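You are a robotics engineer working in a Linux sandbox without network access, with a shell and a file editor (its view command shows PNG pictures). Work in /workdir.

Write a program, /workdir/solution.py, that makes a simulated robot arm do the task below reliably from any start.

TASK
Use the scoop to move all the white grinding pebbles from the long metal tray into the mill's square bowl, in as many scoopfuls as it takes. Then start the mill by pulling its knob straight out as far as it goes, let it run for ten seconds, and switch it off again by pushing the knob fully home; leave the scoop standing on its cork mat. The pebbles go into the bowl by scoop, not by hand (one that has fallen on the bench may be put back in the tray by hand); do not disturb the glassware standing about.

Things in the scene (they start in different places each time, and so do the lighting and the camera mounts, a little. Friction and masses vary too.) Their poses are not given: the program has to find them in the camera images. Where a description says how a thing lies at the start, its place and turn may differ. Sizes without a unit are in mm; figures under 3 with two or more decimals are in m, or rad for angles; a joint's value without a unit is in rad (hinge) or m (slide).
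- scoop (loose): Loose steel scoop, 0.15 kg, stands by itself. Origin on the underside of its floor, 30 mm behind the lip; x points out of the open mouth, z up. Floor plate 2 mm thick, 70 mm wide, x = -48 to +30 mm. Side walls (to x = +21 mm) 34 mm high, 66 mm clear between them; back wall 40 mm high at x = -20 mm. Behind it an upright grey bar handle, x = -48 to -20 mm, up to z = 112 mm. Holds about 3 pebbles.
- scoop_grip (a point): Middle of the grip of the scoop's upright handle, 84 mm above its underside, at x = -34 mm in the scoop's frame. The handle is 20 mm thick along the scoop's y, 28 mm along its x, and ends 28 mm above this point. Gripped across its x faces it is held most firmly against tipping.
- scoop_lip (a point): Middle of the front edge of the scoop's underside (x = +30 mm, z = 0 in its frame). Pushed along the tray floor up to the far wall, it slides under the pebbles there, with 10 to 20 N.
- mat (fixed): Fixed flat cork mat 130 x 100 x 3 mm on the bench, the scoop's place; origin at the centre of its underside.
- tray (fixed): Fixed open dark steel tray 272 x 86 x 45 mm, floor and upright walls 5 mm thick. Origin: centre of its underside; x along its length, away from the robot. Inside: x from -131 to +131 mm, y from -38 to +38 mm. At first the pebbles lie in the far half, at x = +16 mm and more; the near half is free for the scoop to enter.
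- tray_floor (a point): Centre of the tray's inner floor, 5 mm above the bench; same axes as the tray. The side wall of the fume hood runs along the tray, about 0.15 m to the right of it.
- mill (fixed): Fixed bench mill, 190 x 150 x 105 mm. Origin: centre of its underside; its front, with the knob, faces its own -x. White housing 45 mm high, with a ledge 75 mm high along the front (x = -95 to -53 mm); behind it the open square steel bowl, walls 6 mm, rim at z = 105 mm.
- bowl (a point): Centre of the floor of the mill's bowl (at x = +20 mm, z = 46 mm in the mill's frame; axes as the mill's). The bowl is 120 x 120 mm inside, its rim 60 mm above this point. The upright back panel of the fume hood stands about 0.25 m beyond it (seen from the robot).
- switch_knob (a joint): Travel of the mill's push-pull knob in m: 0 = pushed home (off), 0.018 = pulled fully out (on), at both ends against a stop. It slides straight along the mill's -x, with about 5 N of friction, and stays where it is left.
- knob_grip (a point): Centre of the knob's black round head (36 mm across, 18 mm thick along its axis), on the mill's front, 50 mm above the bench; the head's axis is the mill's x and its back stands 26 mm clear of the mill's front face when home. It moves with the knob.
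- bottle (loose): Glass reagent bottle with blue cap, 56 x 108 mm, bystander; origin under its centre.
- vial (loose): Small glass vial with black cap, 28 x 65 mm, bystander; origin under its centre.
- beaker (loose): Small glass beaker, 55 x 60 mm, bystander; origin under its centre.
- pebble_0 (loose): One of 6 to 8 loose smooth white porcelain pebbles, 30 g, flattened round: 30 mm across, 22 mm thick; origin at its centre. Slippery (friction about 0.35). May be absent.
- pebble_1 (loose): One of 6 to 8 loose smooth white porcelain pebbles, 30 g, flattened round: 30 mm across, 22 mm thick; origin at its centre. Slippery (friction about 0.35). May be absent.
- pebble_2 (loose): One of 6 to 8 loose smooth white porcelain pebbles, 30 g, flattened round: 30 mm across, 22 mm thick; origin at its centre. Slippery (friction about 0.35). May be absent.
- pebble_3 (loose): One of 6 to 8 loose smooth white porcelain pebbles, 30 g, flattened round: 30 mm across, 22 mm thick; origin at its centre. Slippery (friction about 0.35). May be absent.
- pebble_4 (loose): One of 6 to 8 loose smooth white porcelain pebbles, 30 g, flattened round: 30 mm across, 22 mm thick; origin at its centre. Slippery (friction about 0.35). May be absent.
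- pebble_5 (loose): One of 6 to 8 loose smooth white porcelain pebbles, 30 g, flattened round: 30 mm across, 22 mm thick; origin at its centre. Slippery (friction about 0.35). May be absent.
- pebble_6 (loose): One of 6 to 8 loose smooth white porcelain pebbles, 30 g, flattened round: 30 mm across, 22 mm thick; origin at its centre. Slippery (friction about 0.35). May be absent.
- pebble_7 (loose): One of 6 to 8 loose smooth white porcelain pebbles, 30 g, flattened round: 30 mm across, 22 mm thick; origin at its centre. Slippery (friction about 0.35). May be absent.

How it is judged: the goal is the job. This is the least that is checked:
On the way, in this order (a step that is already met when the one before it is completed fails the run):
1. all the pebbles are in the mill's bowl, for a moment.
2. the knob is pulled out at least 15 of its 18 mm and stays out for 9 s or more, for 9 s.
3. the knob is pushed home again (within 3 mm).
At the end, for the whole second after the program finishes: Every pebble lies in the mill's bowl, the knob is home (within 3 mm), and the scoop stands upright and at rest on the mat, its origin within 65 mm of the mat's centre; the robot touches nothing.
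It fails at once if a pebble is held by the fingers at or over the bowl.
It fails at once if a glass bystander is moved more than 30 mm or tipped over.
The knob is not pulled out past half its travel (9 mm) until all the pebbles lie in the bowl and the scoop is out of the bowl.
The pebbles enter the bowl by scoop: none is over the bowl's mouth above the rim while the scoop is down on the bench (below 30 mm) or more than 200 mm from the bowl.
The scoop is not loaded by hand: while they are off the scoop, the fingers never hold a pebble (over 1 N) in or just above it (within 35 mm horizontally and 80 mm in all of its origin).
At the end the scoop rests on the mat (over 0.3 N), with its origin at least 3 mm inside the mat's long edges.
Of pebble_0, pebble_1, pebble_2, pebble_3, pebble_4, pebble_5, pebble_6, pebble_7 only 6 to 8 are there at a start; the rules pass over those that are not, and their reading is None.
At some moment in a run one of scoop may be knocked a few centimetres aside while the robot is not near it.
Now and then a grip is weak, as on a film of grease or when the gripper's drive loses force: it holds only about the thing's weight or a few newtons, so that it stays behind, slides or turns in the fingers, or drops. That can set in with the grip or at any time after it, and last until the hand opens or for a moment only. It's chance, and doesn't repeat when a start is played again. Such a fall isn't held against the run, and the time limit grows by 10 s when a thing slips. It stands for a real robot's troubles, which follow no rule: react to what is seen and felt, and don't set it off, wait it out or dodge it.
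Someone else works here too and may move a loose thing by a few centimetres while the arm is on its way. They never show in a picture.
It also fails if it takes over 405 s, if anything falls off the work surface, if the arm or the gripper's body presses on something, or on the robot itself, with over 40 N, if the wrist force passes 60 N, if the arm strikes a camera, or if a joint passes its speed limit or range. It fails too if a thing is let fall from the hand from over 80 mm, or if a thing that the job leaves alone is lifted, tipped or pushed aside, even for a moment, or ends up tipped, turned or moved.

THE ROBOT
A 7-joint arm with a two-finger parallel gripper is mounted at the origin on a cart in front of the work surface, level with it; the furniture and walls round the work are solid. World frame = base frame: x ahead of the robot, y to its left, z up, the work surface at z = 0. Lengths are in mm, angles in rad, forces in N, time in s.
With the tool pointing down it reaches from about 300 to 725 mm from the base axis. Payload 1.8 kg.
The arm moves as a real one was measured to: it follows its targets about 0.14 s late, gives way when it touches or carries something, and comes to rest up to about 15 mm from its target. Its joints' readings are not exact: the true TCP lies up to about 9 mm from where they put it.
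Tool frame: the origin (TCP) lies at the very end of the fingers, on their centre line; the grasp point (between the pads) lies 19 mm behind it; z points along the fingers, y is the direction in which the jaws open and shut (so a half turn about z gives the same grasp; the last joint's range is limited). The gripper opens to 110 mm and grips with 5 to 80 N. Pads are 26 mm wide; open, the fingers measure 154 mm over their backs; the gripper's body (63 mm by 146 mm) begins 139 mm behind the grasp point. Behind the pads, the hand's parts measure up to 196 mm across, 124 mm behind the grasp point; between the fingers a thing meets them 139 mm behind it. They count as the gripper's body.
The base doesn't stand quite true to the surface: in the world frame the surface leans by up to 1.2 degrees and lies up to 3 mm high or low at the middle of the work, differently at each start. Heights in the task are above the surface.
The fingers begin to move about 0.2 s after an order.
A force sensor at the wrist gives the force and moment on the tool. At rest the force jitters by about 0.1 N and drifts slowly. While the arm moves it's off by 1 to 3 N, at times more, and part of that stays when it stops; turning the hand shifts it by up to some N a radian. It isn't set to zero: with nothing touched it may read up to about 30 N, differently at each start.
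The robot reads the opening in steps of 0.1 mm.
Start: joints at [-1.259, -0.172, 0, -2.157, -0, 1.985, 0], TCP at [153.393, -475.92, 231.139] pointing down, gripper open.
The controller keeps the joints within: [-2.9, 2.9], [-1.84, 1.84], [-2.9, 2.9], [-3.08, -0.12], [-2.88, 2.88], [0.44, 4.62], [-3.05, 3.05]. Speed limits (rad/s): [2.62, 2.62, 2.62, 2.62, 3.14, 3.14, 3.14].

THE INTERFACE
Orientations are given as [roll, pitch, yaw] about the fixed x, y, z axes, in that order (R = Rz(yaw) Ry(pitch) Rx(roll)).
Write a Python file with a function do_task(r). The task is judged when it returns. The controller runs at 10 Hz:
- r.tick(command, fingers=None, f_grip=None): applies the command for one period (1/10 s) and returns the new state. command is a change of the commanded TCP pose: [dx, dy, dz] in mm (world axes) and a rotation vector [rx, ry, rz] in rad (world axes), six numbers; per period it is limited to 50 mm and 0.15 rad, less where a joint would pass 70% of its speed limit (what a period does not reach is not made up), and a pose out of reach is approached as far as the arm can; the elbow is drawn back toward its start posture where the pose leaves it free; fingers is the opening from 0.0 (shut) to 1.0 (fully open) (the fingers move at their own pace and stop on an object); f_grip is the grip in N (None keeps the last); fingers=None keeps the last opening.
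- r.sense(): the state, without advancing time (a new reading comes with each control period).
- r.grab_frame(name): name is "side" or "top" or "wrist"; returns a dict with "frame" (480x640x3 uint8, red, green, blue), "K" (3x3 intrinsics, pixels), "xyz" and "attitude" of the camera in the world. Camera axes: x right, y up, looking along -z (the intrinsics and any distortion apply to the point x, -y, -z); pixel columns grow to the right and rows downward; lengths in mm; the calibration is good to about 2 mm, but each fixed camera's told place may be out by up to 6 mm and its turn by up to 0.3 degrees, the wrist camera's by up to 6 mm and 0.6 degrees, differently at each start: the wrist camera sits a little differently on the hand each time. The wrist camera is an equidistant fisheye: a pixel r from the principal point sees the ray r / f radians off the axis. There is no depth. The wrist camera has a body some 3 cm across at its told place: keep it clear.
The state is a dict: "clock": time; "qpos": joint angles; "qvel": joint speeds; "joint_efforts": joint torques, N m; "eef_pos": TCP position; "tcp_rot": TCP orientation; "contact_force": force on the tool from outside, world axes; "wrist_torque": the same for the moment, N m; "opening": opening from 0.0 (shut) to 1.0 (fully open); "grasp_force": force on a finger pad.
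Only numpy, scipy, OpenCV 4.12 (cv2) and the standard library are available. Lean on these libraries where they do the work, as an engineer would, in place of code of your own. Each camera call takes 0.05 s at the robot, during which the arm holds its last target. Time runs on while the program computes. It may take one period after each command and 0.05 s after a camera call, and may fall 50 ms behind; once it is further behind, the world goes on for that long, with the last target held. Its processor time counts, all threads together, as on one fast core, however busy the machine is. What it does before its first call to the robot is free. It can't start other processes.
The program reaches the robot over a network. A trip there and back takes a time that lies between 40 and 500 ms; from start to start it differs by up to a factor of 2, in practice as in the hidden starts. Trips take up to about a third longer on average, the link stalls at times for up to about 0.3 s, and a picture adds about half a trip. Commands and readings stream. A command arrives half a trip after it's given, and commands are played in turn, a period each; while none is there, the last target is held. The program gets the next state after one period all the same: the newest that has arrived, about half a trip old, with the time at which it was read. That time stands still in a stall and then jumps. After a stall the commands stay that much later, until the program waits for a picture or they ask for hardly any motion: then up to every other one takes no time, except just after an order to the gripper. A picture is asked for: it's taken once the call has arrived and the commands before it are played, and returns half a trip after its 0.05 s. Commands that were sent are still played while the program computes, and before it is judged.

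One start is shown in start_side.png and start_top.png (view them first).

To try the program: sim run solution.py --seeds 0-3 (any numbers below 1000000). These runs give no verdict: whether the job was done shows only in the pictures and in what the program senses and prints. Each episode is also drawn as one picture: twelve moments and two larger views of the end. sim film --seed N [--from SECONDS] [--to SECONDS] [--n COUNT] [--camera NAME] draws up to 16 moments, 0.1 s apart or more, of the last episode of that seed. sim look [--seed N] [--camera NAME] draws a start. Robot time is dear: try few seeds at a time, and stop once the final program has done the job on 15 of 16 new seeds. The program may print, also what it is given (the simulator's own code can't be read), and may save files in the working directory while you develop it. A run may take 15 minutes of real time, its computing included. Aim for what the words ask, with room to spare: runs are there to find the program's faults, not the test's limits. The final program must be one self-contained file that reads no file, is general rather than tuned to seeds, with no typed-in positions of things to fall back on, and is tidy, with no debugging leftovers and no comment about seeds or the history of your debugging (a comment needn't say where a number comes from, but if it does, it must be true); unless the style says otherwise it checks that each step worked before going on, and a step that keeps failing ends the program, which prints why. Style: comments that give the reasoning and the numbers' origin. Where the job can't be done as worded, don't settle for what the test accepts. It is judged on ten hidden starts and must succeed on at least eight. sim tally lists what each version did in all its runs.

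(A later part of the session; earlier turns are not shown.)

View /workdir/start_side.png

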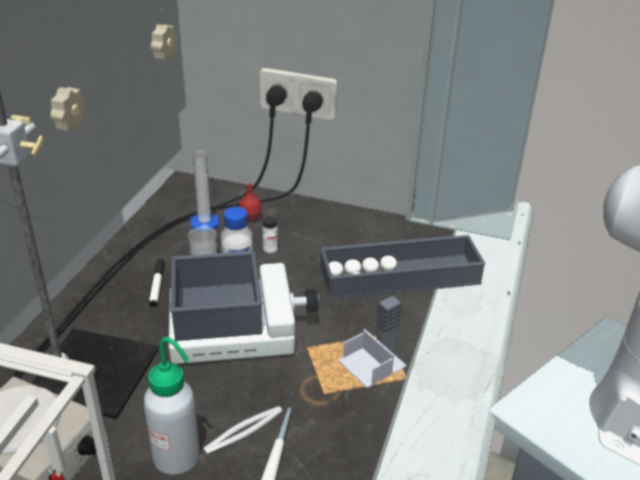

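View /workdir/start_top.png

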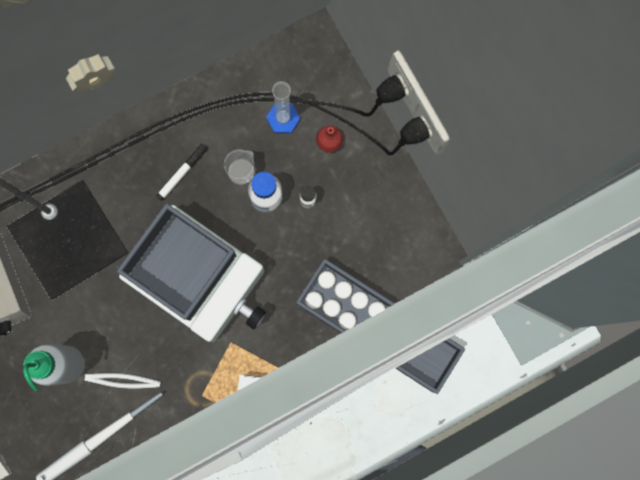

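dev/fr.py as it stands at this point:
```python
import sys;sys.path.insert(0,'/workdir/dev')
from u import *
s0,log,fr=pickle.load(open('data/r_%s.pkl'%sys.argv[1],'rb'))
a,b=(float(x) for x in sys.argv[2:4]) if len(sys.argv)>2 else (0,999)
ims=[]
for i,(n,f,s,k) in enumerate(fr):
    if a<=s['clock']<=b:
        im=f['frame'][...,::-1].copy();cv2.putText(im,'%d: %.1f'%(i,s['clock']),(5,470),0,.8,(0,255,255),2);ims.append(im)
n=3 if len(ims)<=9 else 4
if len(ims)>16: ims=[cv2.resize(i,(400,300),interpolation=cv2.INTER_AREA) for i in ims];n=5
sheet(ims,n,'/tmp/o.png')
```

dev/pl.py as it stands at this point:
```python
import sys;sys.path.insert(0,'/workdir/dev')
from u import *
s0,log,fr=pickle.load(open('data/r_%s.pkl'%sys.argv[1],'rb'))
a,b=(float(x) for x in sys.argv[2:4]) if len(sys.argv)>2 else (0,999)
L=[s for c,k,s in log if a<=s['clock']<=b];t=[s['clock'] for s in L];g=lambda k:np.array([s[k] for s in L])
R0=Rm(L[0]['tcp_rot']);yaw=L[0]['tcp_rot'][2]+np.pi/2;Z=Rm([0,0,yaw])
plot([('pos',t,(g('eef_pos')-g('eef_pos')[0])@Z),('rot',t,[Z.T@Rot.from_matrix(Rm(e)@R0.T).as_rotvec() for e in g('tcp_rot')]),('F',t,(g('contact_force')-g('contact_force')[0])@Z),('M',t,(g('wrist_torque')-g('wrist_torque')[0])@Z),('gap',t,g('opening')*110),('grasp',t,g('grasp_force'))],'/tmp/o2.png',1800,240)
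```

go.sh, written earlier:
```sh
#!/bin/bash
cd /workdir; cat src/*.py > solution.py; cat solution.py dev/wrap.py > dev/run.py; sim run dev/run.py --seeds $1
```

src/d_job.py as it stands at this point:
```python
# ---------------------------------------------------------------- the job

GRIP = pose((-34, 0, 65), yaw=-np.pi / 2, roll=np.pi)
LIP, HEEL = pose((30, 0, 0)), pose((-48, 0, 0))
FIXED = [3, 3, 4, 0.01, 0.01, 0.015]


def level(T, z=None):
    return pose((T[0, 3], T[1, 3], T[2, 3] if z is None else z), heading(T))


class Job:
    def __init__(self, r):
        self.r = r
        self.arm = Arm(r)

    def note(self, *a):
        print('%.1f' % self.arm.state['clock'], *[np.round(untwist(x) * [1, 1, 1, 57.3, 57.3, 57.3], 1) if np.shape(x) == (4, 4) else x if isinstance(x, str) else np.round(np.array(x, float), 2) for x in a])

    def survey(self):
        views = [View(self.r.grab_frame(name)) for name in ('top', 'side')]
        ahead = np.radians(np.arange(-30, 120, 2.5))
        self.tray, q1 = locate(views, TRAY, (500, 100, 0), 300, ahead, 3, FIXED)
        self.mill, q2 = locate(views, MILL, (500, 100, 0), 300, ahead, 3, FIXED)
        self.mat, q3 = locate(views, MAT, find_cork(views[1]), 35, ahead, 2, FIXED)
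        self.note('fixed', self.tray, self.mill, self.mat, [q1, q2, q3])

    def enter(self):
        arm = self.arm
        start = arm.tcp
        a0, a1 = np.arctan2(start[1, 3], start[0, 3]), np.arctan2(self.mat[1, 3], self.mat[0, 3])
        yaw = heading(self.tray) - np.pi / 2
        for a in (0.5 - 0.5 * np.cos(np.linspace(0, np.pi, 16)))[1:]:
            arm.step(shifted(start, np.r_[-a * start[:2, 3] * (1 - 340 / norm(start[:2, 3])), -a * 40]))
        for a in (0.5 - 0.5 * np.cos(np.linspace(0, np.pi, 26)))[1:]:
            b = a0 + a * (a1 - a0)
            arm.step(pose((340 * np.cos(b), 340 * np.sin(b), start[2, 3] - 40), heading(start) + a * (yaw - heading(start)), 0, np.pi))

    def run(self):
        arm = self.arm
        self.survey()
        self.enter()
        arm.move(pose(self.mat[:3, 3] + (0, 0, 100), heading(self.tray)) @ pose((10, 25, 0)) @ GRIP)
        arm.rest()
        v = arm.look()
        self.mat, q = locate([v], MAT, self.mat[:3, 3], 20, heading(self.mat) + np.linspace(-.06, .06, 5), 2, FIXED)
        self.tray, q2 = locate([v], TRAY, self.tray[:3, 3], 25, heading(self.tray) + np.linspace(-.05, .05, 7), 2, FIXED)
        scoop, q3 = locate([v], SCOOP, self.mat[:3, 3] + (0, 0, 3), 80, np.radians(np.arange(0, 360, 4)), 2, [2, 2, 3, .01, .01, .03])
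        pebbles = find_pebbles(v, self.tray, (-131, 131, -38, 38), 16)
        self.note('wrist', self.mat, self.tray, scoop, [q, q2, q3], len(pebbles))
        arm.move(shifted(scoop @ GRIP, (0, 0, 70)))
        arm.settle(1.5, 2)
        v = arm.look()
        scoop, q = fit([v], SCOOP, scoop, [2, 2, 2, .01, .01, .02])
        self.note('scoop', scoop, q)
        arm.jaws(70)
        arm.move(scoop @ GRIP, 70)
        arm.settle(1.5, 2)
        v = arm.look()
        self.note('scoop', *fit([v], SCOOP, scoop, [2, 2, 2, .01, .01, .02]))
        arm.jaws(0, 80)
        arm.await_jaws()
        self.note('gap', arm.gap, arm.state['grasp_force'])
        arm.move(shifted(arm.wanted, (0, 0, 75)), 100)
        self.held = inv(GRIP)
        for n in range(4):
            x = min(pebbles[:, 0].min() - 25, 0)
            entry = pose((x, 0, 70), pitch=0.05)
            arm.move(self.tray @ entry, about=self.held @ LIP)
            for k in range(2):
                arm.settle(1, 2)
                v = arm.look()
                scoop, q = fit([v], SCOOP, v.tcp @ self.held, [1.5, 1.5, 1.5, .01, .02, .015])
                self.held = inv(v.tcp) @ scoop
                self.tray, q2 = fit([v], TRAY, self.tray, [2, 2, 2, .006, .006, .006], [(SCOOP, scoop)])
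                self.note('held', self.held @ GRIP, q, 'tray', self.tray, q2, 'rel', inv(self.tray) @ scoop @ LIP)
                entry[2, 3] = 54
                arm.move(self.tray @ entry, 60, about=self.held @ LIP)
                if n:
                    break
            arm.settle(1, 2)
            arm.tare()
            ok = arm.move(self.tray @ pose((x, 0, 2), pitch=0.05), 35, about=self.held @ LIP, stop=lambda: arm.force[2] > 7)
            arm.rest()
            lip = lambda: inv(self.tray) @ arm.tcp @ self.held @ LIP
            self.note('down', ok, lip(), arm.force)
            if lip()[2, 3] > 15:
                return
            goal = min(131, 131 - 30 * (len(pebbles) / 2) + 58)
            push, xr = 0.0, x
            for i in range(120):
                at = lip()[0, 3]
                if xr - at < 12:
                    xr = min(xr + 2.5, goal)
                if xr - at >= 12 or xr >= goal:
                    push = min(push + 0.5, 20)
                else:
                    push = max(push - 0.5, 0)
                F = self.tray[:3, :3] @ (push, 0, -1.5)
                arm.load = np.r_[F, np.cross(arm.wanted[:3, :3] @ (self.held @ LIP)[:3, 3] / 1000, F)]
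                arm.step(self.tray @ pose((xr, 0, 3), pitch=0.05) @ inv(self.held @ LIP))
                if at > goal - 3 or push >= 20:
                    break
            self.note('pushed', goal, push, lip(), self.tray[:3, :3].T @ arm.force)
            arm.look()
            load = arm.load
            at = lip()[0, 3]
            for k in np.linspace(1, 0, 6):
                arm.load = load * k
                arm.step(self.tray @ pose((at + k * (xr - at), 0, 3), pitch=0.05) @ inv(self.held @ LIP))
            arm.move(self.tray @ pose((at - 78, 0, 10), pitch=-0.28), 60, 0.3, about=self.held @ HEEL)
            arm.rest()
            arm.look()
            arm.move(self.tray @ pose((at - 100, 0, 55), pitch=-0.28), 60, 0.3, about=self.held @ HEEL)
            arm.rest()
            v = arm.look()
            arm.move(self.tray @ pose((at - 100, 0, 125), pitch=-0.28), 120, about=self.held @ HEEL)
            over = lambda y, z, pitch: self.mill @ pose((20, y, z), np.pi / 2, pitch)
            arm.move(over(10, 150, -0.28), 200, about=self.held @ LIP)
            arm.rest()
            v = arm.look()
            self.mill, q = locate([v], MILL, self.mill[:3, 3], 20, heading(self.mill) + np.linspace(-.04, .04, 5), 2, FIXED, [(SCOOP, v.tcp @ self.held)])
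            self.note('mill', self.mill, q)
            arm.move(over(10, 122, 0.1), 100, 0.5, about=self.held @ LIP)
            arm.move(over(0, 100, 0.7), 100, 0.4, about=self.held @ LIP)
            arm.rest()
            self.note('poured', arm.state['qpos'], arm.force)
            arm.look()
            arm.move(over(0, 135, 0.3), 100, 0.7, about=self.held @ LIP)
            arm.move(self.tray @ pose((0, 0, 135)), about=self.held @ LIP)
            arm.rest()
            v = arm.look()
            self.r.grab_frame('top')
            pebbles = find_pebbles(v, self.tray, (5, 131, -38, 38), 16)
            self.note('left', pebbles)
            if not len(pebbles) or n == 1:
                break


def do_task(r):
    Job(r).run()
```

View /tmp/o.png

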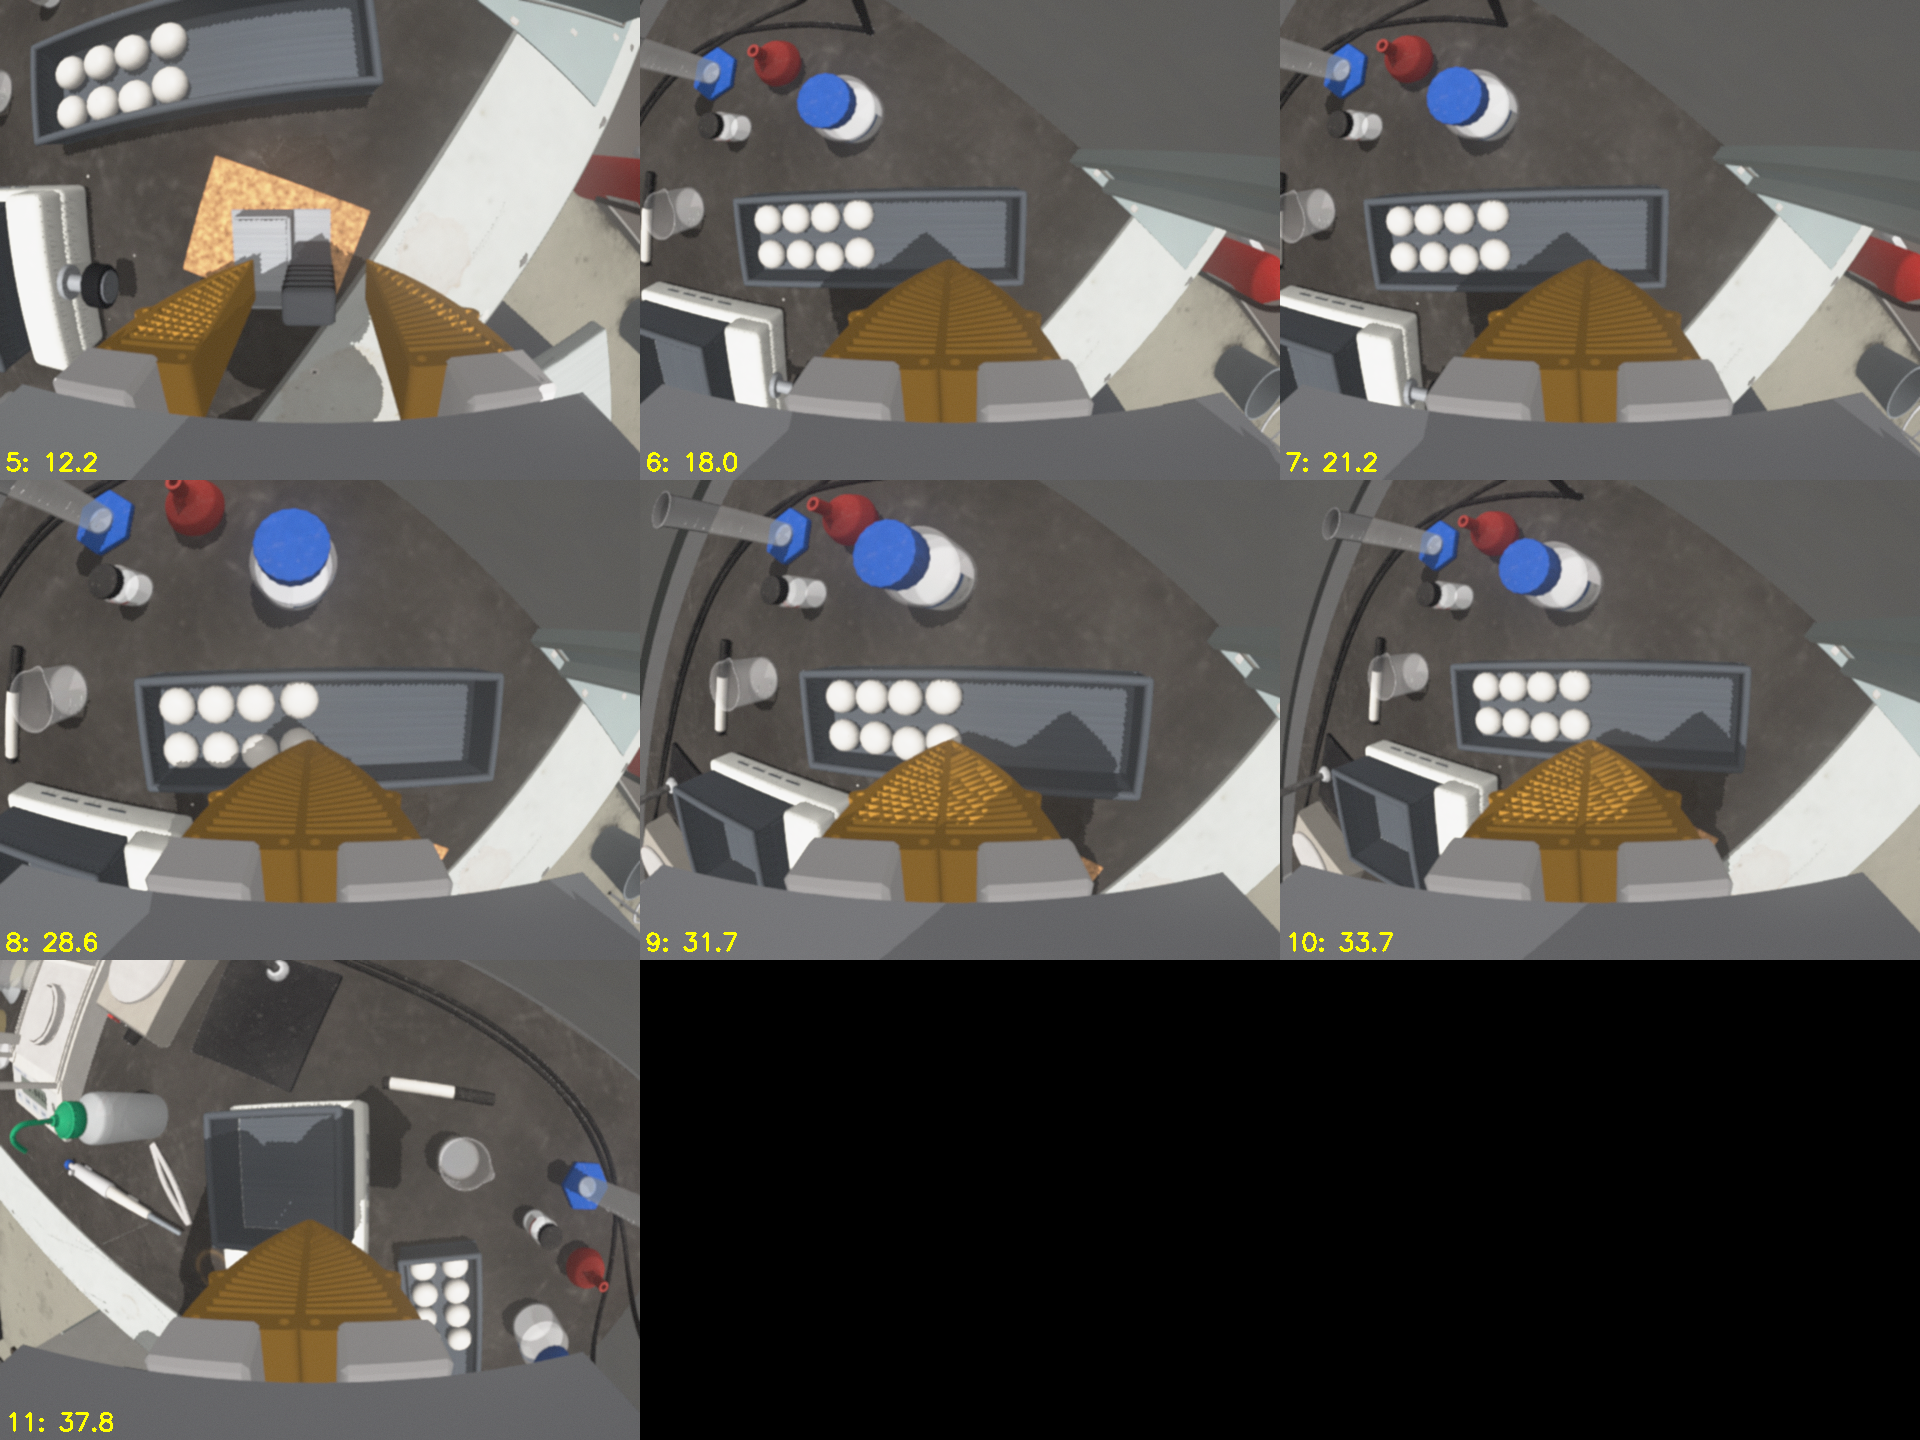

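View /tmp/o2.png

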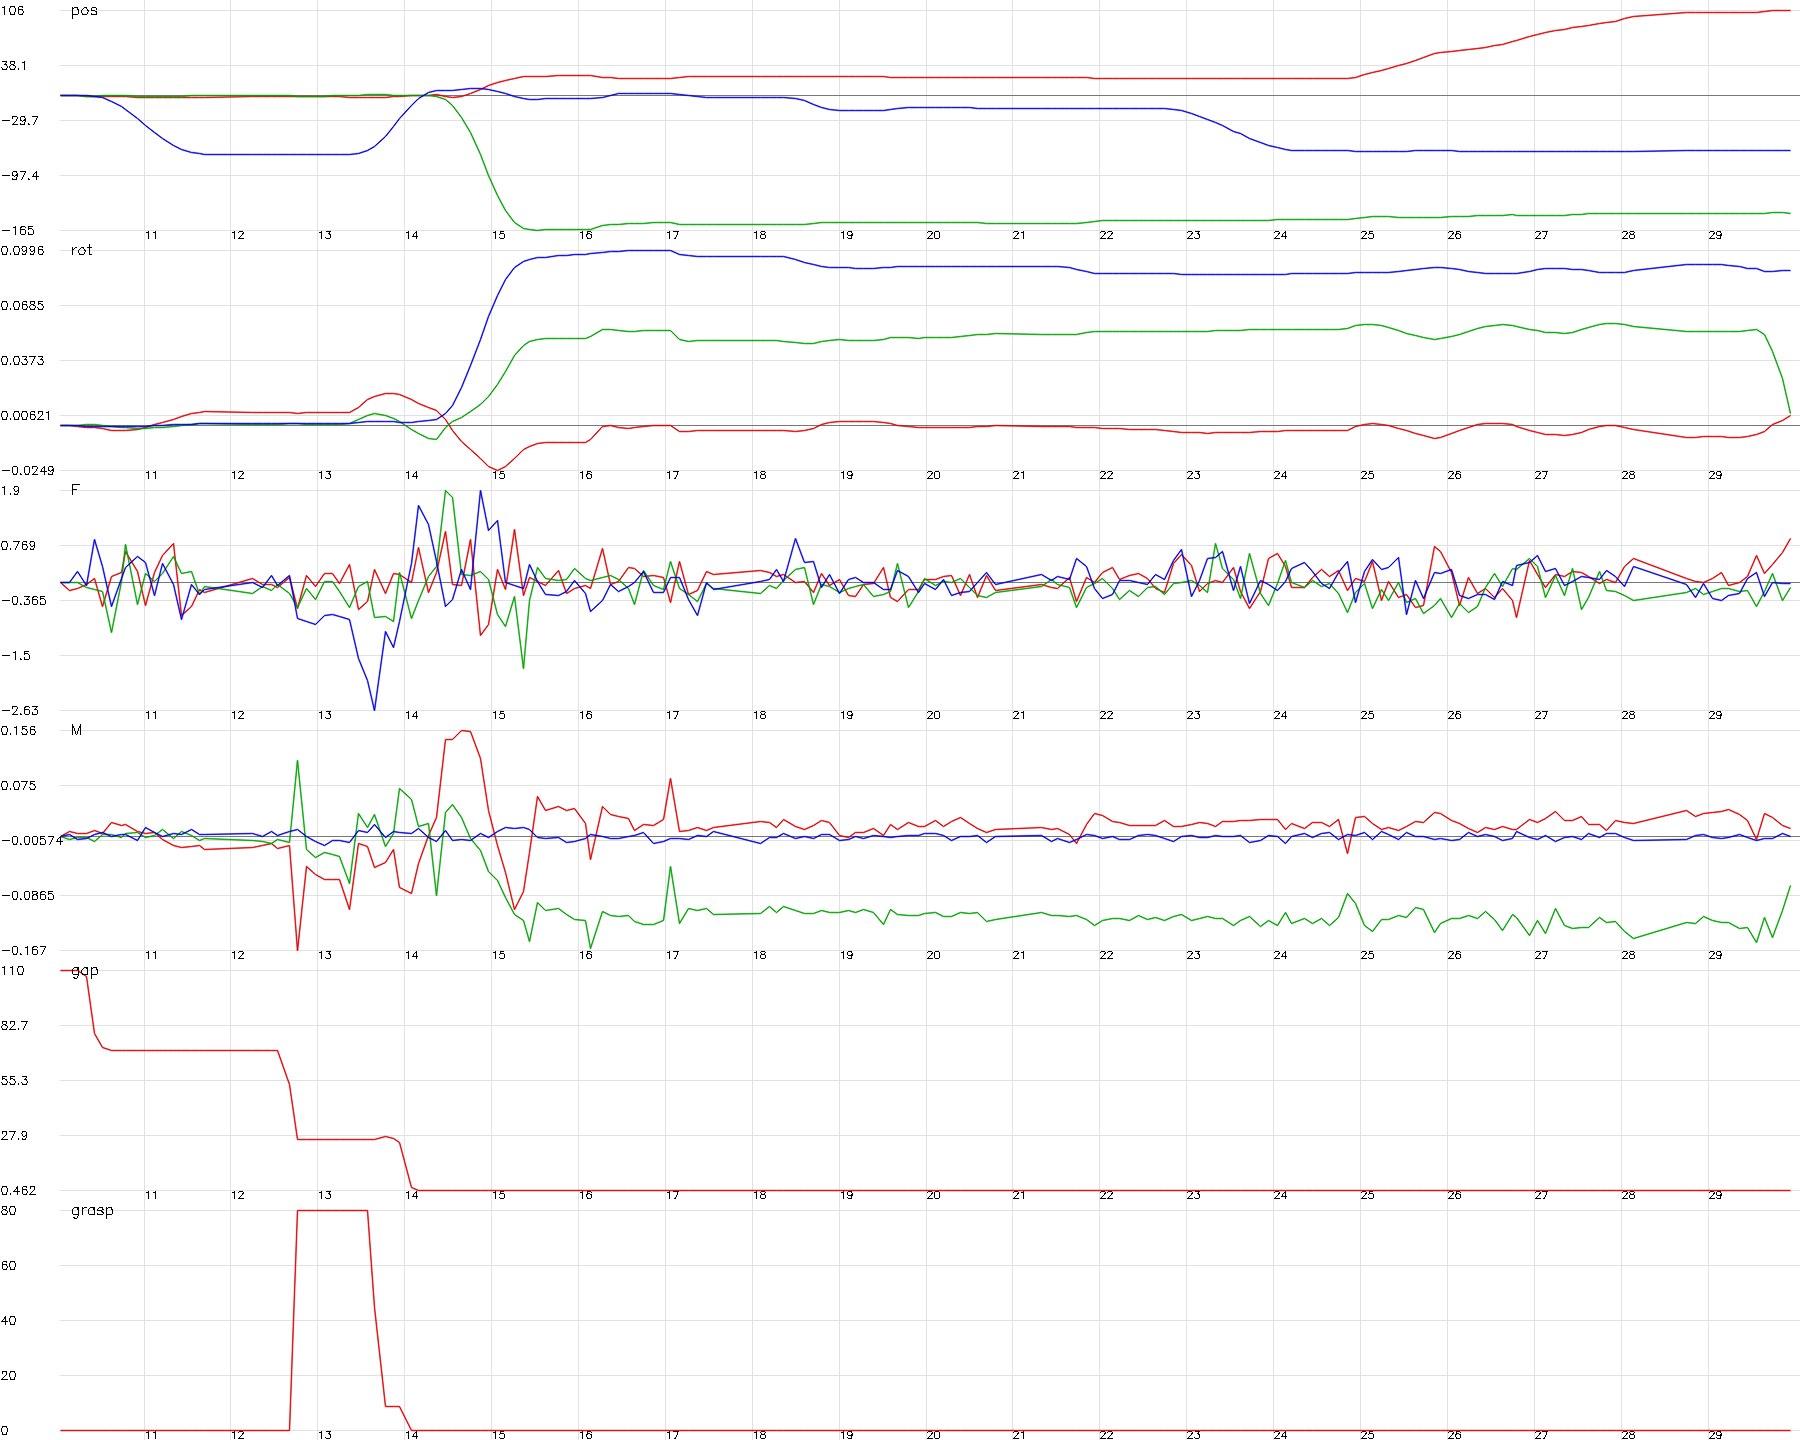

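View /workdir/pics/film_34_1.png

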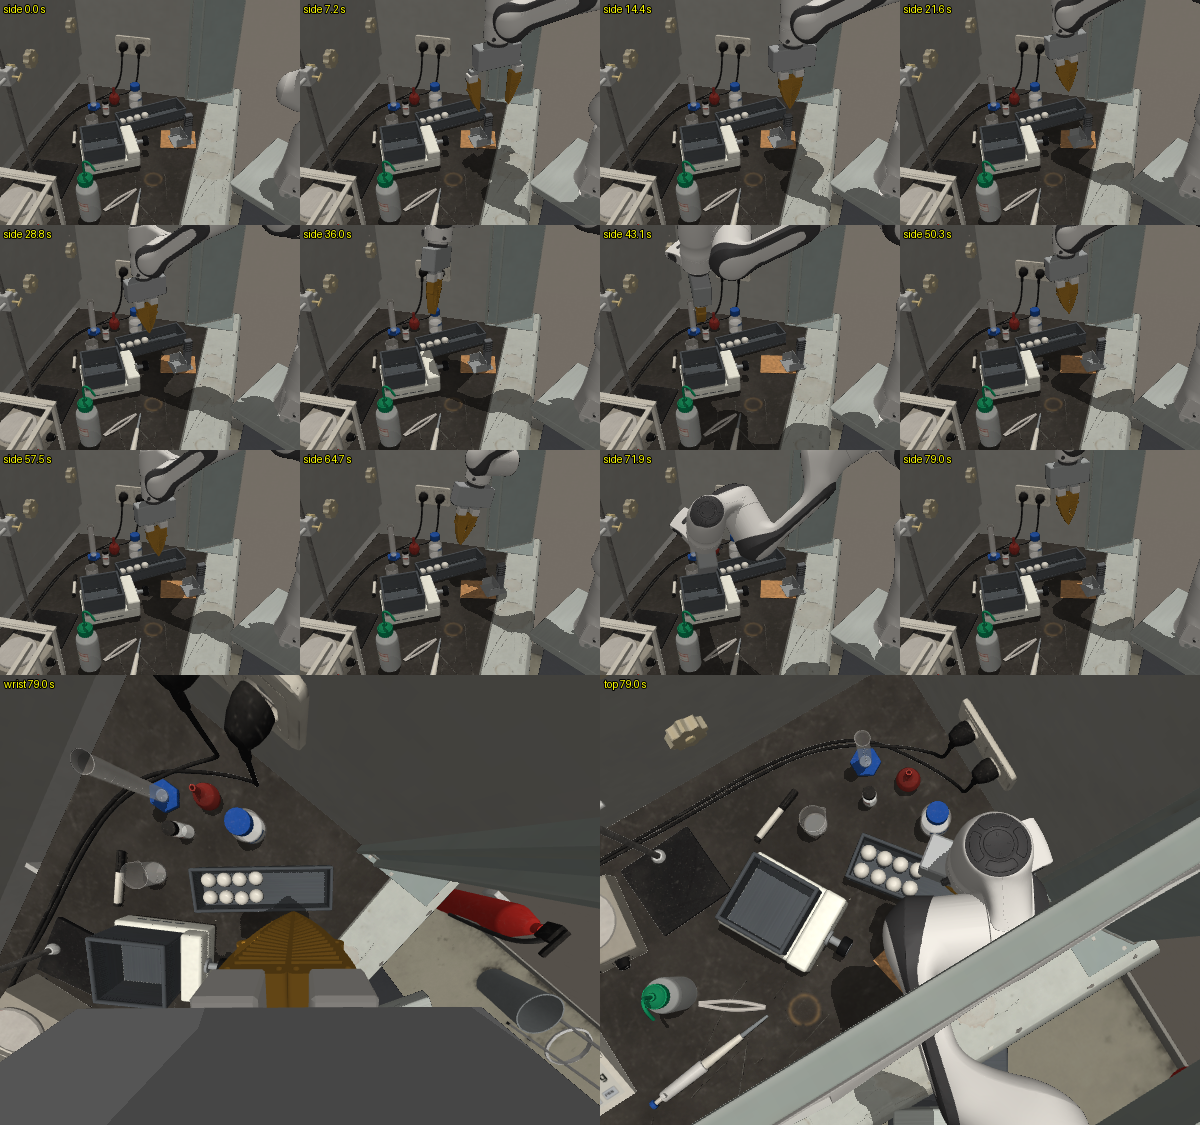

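```bash
cd /workdir; sed -i 's/GRIP = pose((-34, 0, 65)/GRIP = pose((-34, 0, 56)/; s/arm.move(shifted(scoop @ GRIP, (0, 0, 70)))/arm.move(shifted(scoop @ GRIP, (0, 0, 80)))/; s/(0, 0, 100), heading(self.tray)/(0, 0, 110), heading(self.tray)/; s/^        self.held = inv(GRIP)/        self.held = inv(GRIP)\n        arm.rest()\n        if arm.gap < 15: return/; s/or n == 1:/or n == 3:/' src/d_job.py; dev/go.sh 1;  python3 dev/fr.py 438.24 11 200; python3 dev/pl.py 438.24 20 45
```

View /tmp/o.png

View /tmp/o2.png

```text
seed 1: ran (150.18 s, 0.73 s of it while the program computed)
  peaks (forces smoothed over 0.04 s; joint_speed as a share of its limit): {'wrist_N': 8.99, 'joint_speed': 0.34}
  printed:
    0.0 fixed [561.7 104.2   4.8  -0.1   0.2  67.9] [511.  356.5   5.    0.6  -0.8  59. ] [401.5 116.4   9.   -0.1   0.4  41.4] [0.68 0.71 0.65]
    7.8 wrist [414.2 115.2   8.9   0.   -0.   42. ] [571.1 100.7   9.6   0.3   0.3  67.9] [407.  120.5  12.    0.3   0.5  62.4] [0.94 0.76 0.88] 8.0
    9.6 scoop [407.2 120.3  11.5   0.7   0.6  62.5] 0.87
    12.0 scoop [407.  120.3  10.2   0.8   0.3  62.4] 0.82
    12.8 gap 25.64 79.99
    18.7 held [-1.   1.5  0.3  1.4  0.4  0.4] 0.75 tray [572.  100.3   8.5   0.5   0.5  67.9] 0.8 rel [-6.5  1.5 72.1 -0.7  1.3 -0.4]
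    21.3 held [-1.   1.8  0.8  1.9  0.3  0.5] 0.75 tray [571.9 100.3   8.5   0.7   0.6  67.9] 0.78 rel [-7.6  0.4 55.1 -0.1  2.3 -0.1]
    25.6 down 1.0 [-5.9 -1.   4.4 -0.2  2.8  0. ] [-0.12 -0.09  1.27]
    29.8 pushed 69.0 9.5 [69.1 -1.3  4.5 -0.3  3.   0.1] [-7.68  0.24  3.02]
    39.9 mill [523.3 364.4   7.7   0.2   0.1  59.6] 0.72
    43.5 poured [ 0.94  0.25 -0.03 -1.92 -0.85  2.08  0.34] [-0.97  0.75 -0.45]
    48.2 left [[ 15.   4.]
     [ 15.  28.]
     [ 87.  19.]
     [ 88. -22.]
     [120. -22.]
     [120.  24.]]
    52.2 held [-1.2  2.   0.5  2.   0.5  0.4] 0.74 tray [571.6 100.5   8.4   1.    0.8  67.8] 0.78 rel [-10.5   0.3  67.9  -0.5   2.8   0.1]
    57.4 down 1.0 [-9.9 -2.5  5.1 -0.3  2.9 -0. ] [-0.29 -0.    1.78]
    62.2 pushed 99.0 3.0 [99.8 -1.7  5.  -0.4  3.   0.1] [-0.82  0.04  2.31]
    72.3 mill [519.6 357.4   9.1  -0.1   0.7  59.6] 0.71
    76.0 poured [ 0.94  0.25 -0.04 -1.92 -0.85  2.07  0.33] [-0.77  1.04 -0.28]
    80.6 left [[ 15.   4.]
     [ 15.  28.]
     [113.  24.]
     [114. -21.]]
    85.0 held [-1.   2.   0.6  2.1  0.4  0.3] 0.76 tray [571.6 100.5   8.7   1.1   0.9  67.9] 0.81 rel [-10.2  -0.9  68.5  -0.1   2.9   0. ]
    89.9 down 1.0 [-9.8 -1.7  4.9 -0.3  2.9  0.1] [-0.44 -0.15  1.6 ]
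    96.0 pushed 129.0 3.0 [128.4  -1.4   4.6  -0.5   3.1   0.3] [-0.91  0.02  1.83]
    106.4 mill [524.6 366.8   7.8   0.4  -0.4  59.2] 0.68
    110.1 poured [ 0.95  0.25 -0.04 -1.92 -0.86  2.08  0.35] [-0.96  0.38 -0.45]
    114.4 left [[15.  4.]
     [15. 28.]]
    118.4 held [-1.1  1.9  0.6  2.   0.4  0.4] 0.76 tray [571.5 100.7   8.4   1.1   0.9  67.9] 0.84 rel [-10.4  -0.6  67.7  -0.1   3.   -0.1]
    123.6 down 1.0 [-10.4  -2.3   5.1  -0.3   3.   -0. ] [-0.44  0.02  1.91]
    129.9 pushed 131.0 3.0 [130.8  -1.7   4.8  -0.6   3.2   0.2] [-0.75  0.61  2.31]
    140.3 mill [519.6 357.4   8.2  -0.4   0.3  59.6] 0.73
    144.0 poured [ 0.94  0.25 -0.03 -1.93 -0.86  2.06  0.34] [-1.09  0.83 -0.47]
    148.3 left [[15.  4.]
     [15. 28.]]
    KEY 438.24
seed 1 drawn, picture: /workdir/pics/film_35_1.png
1 run
```

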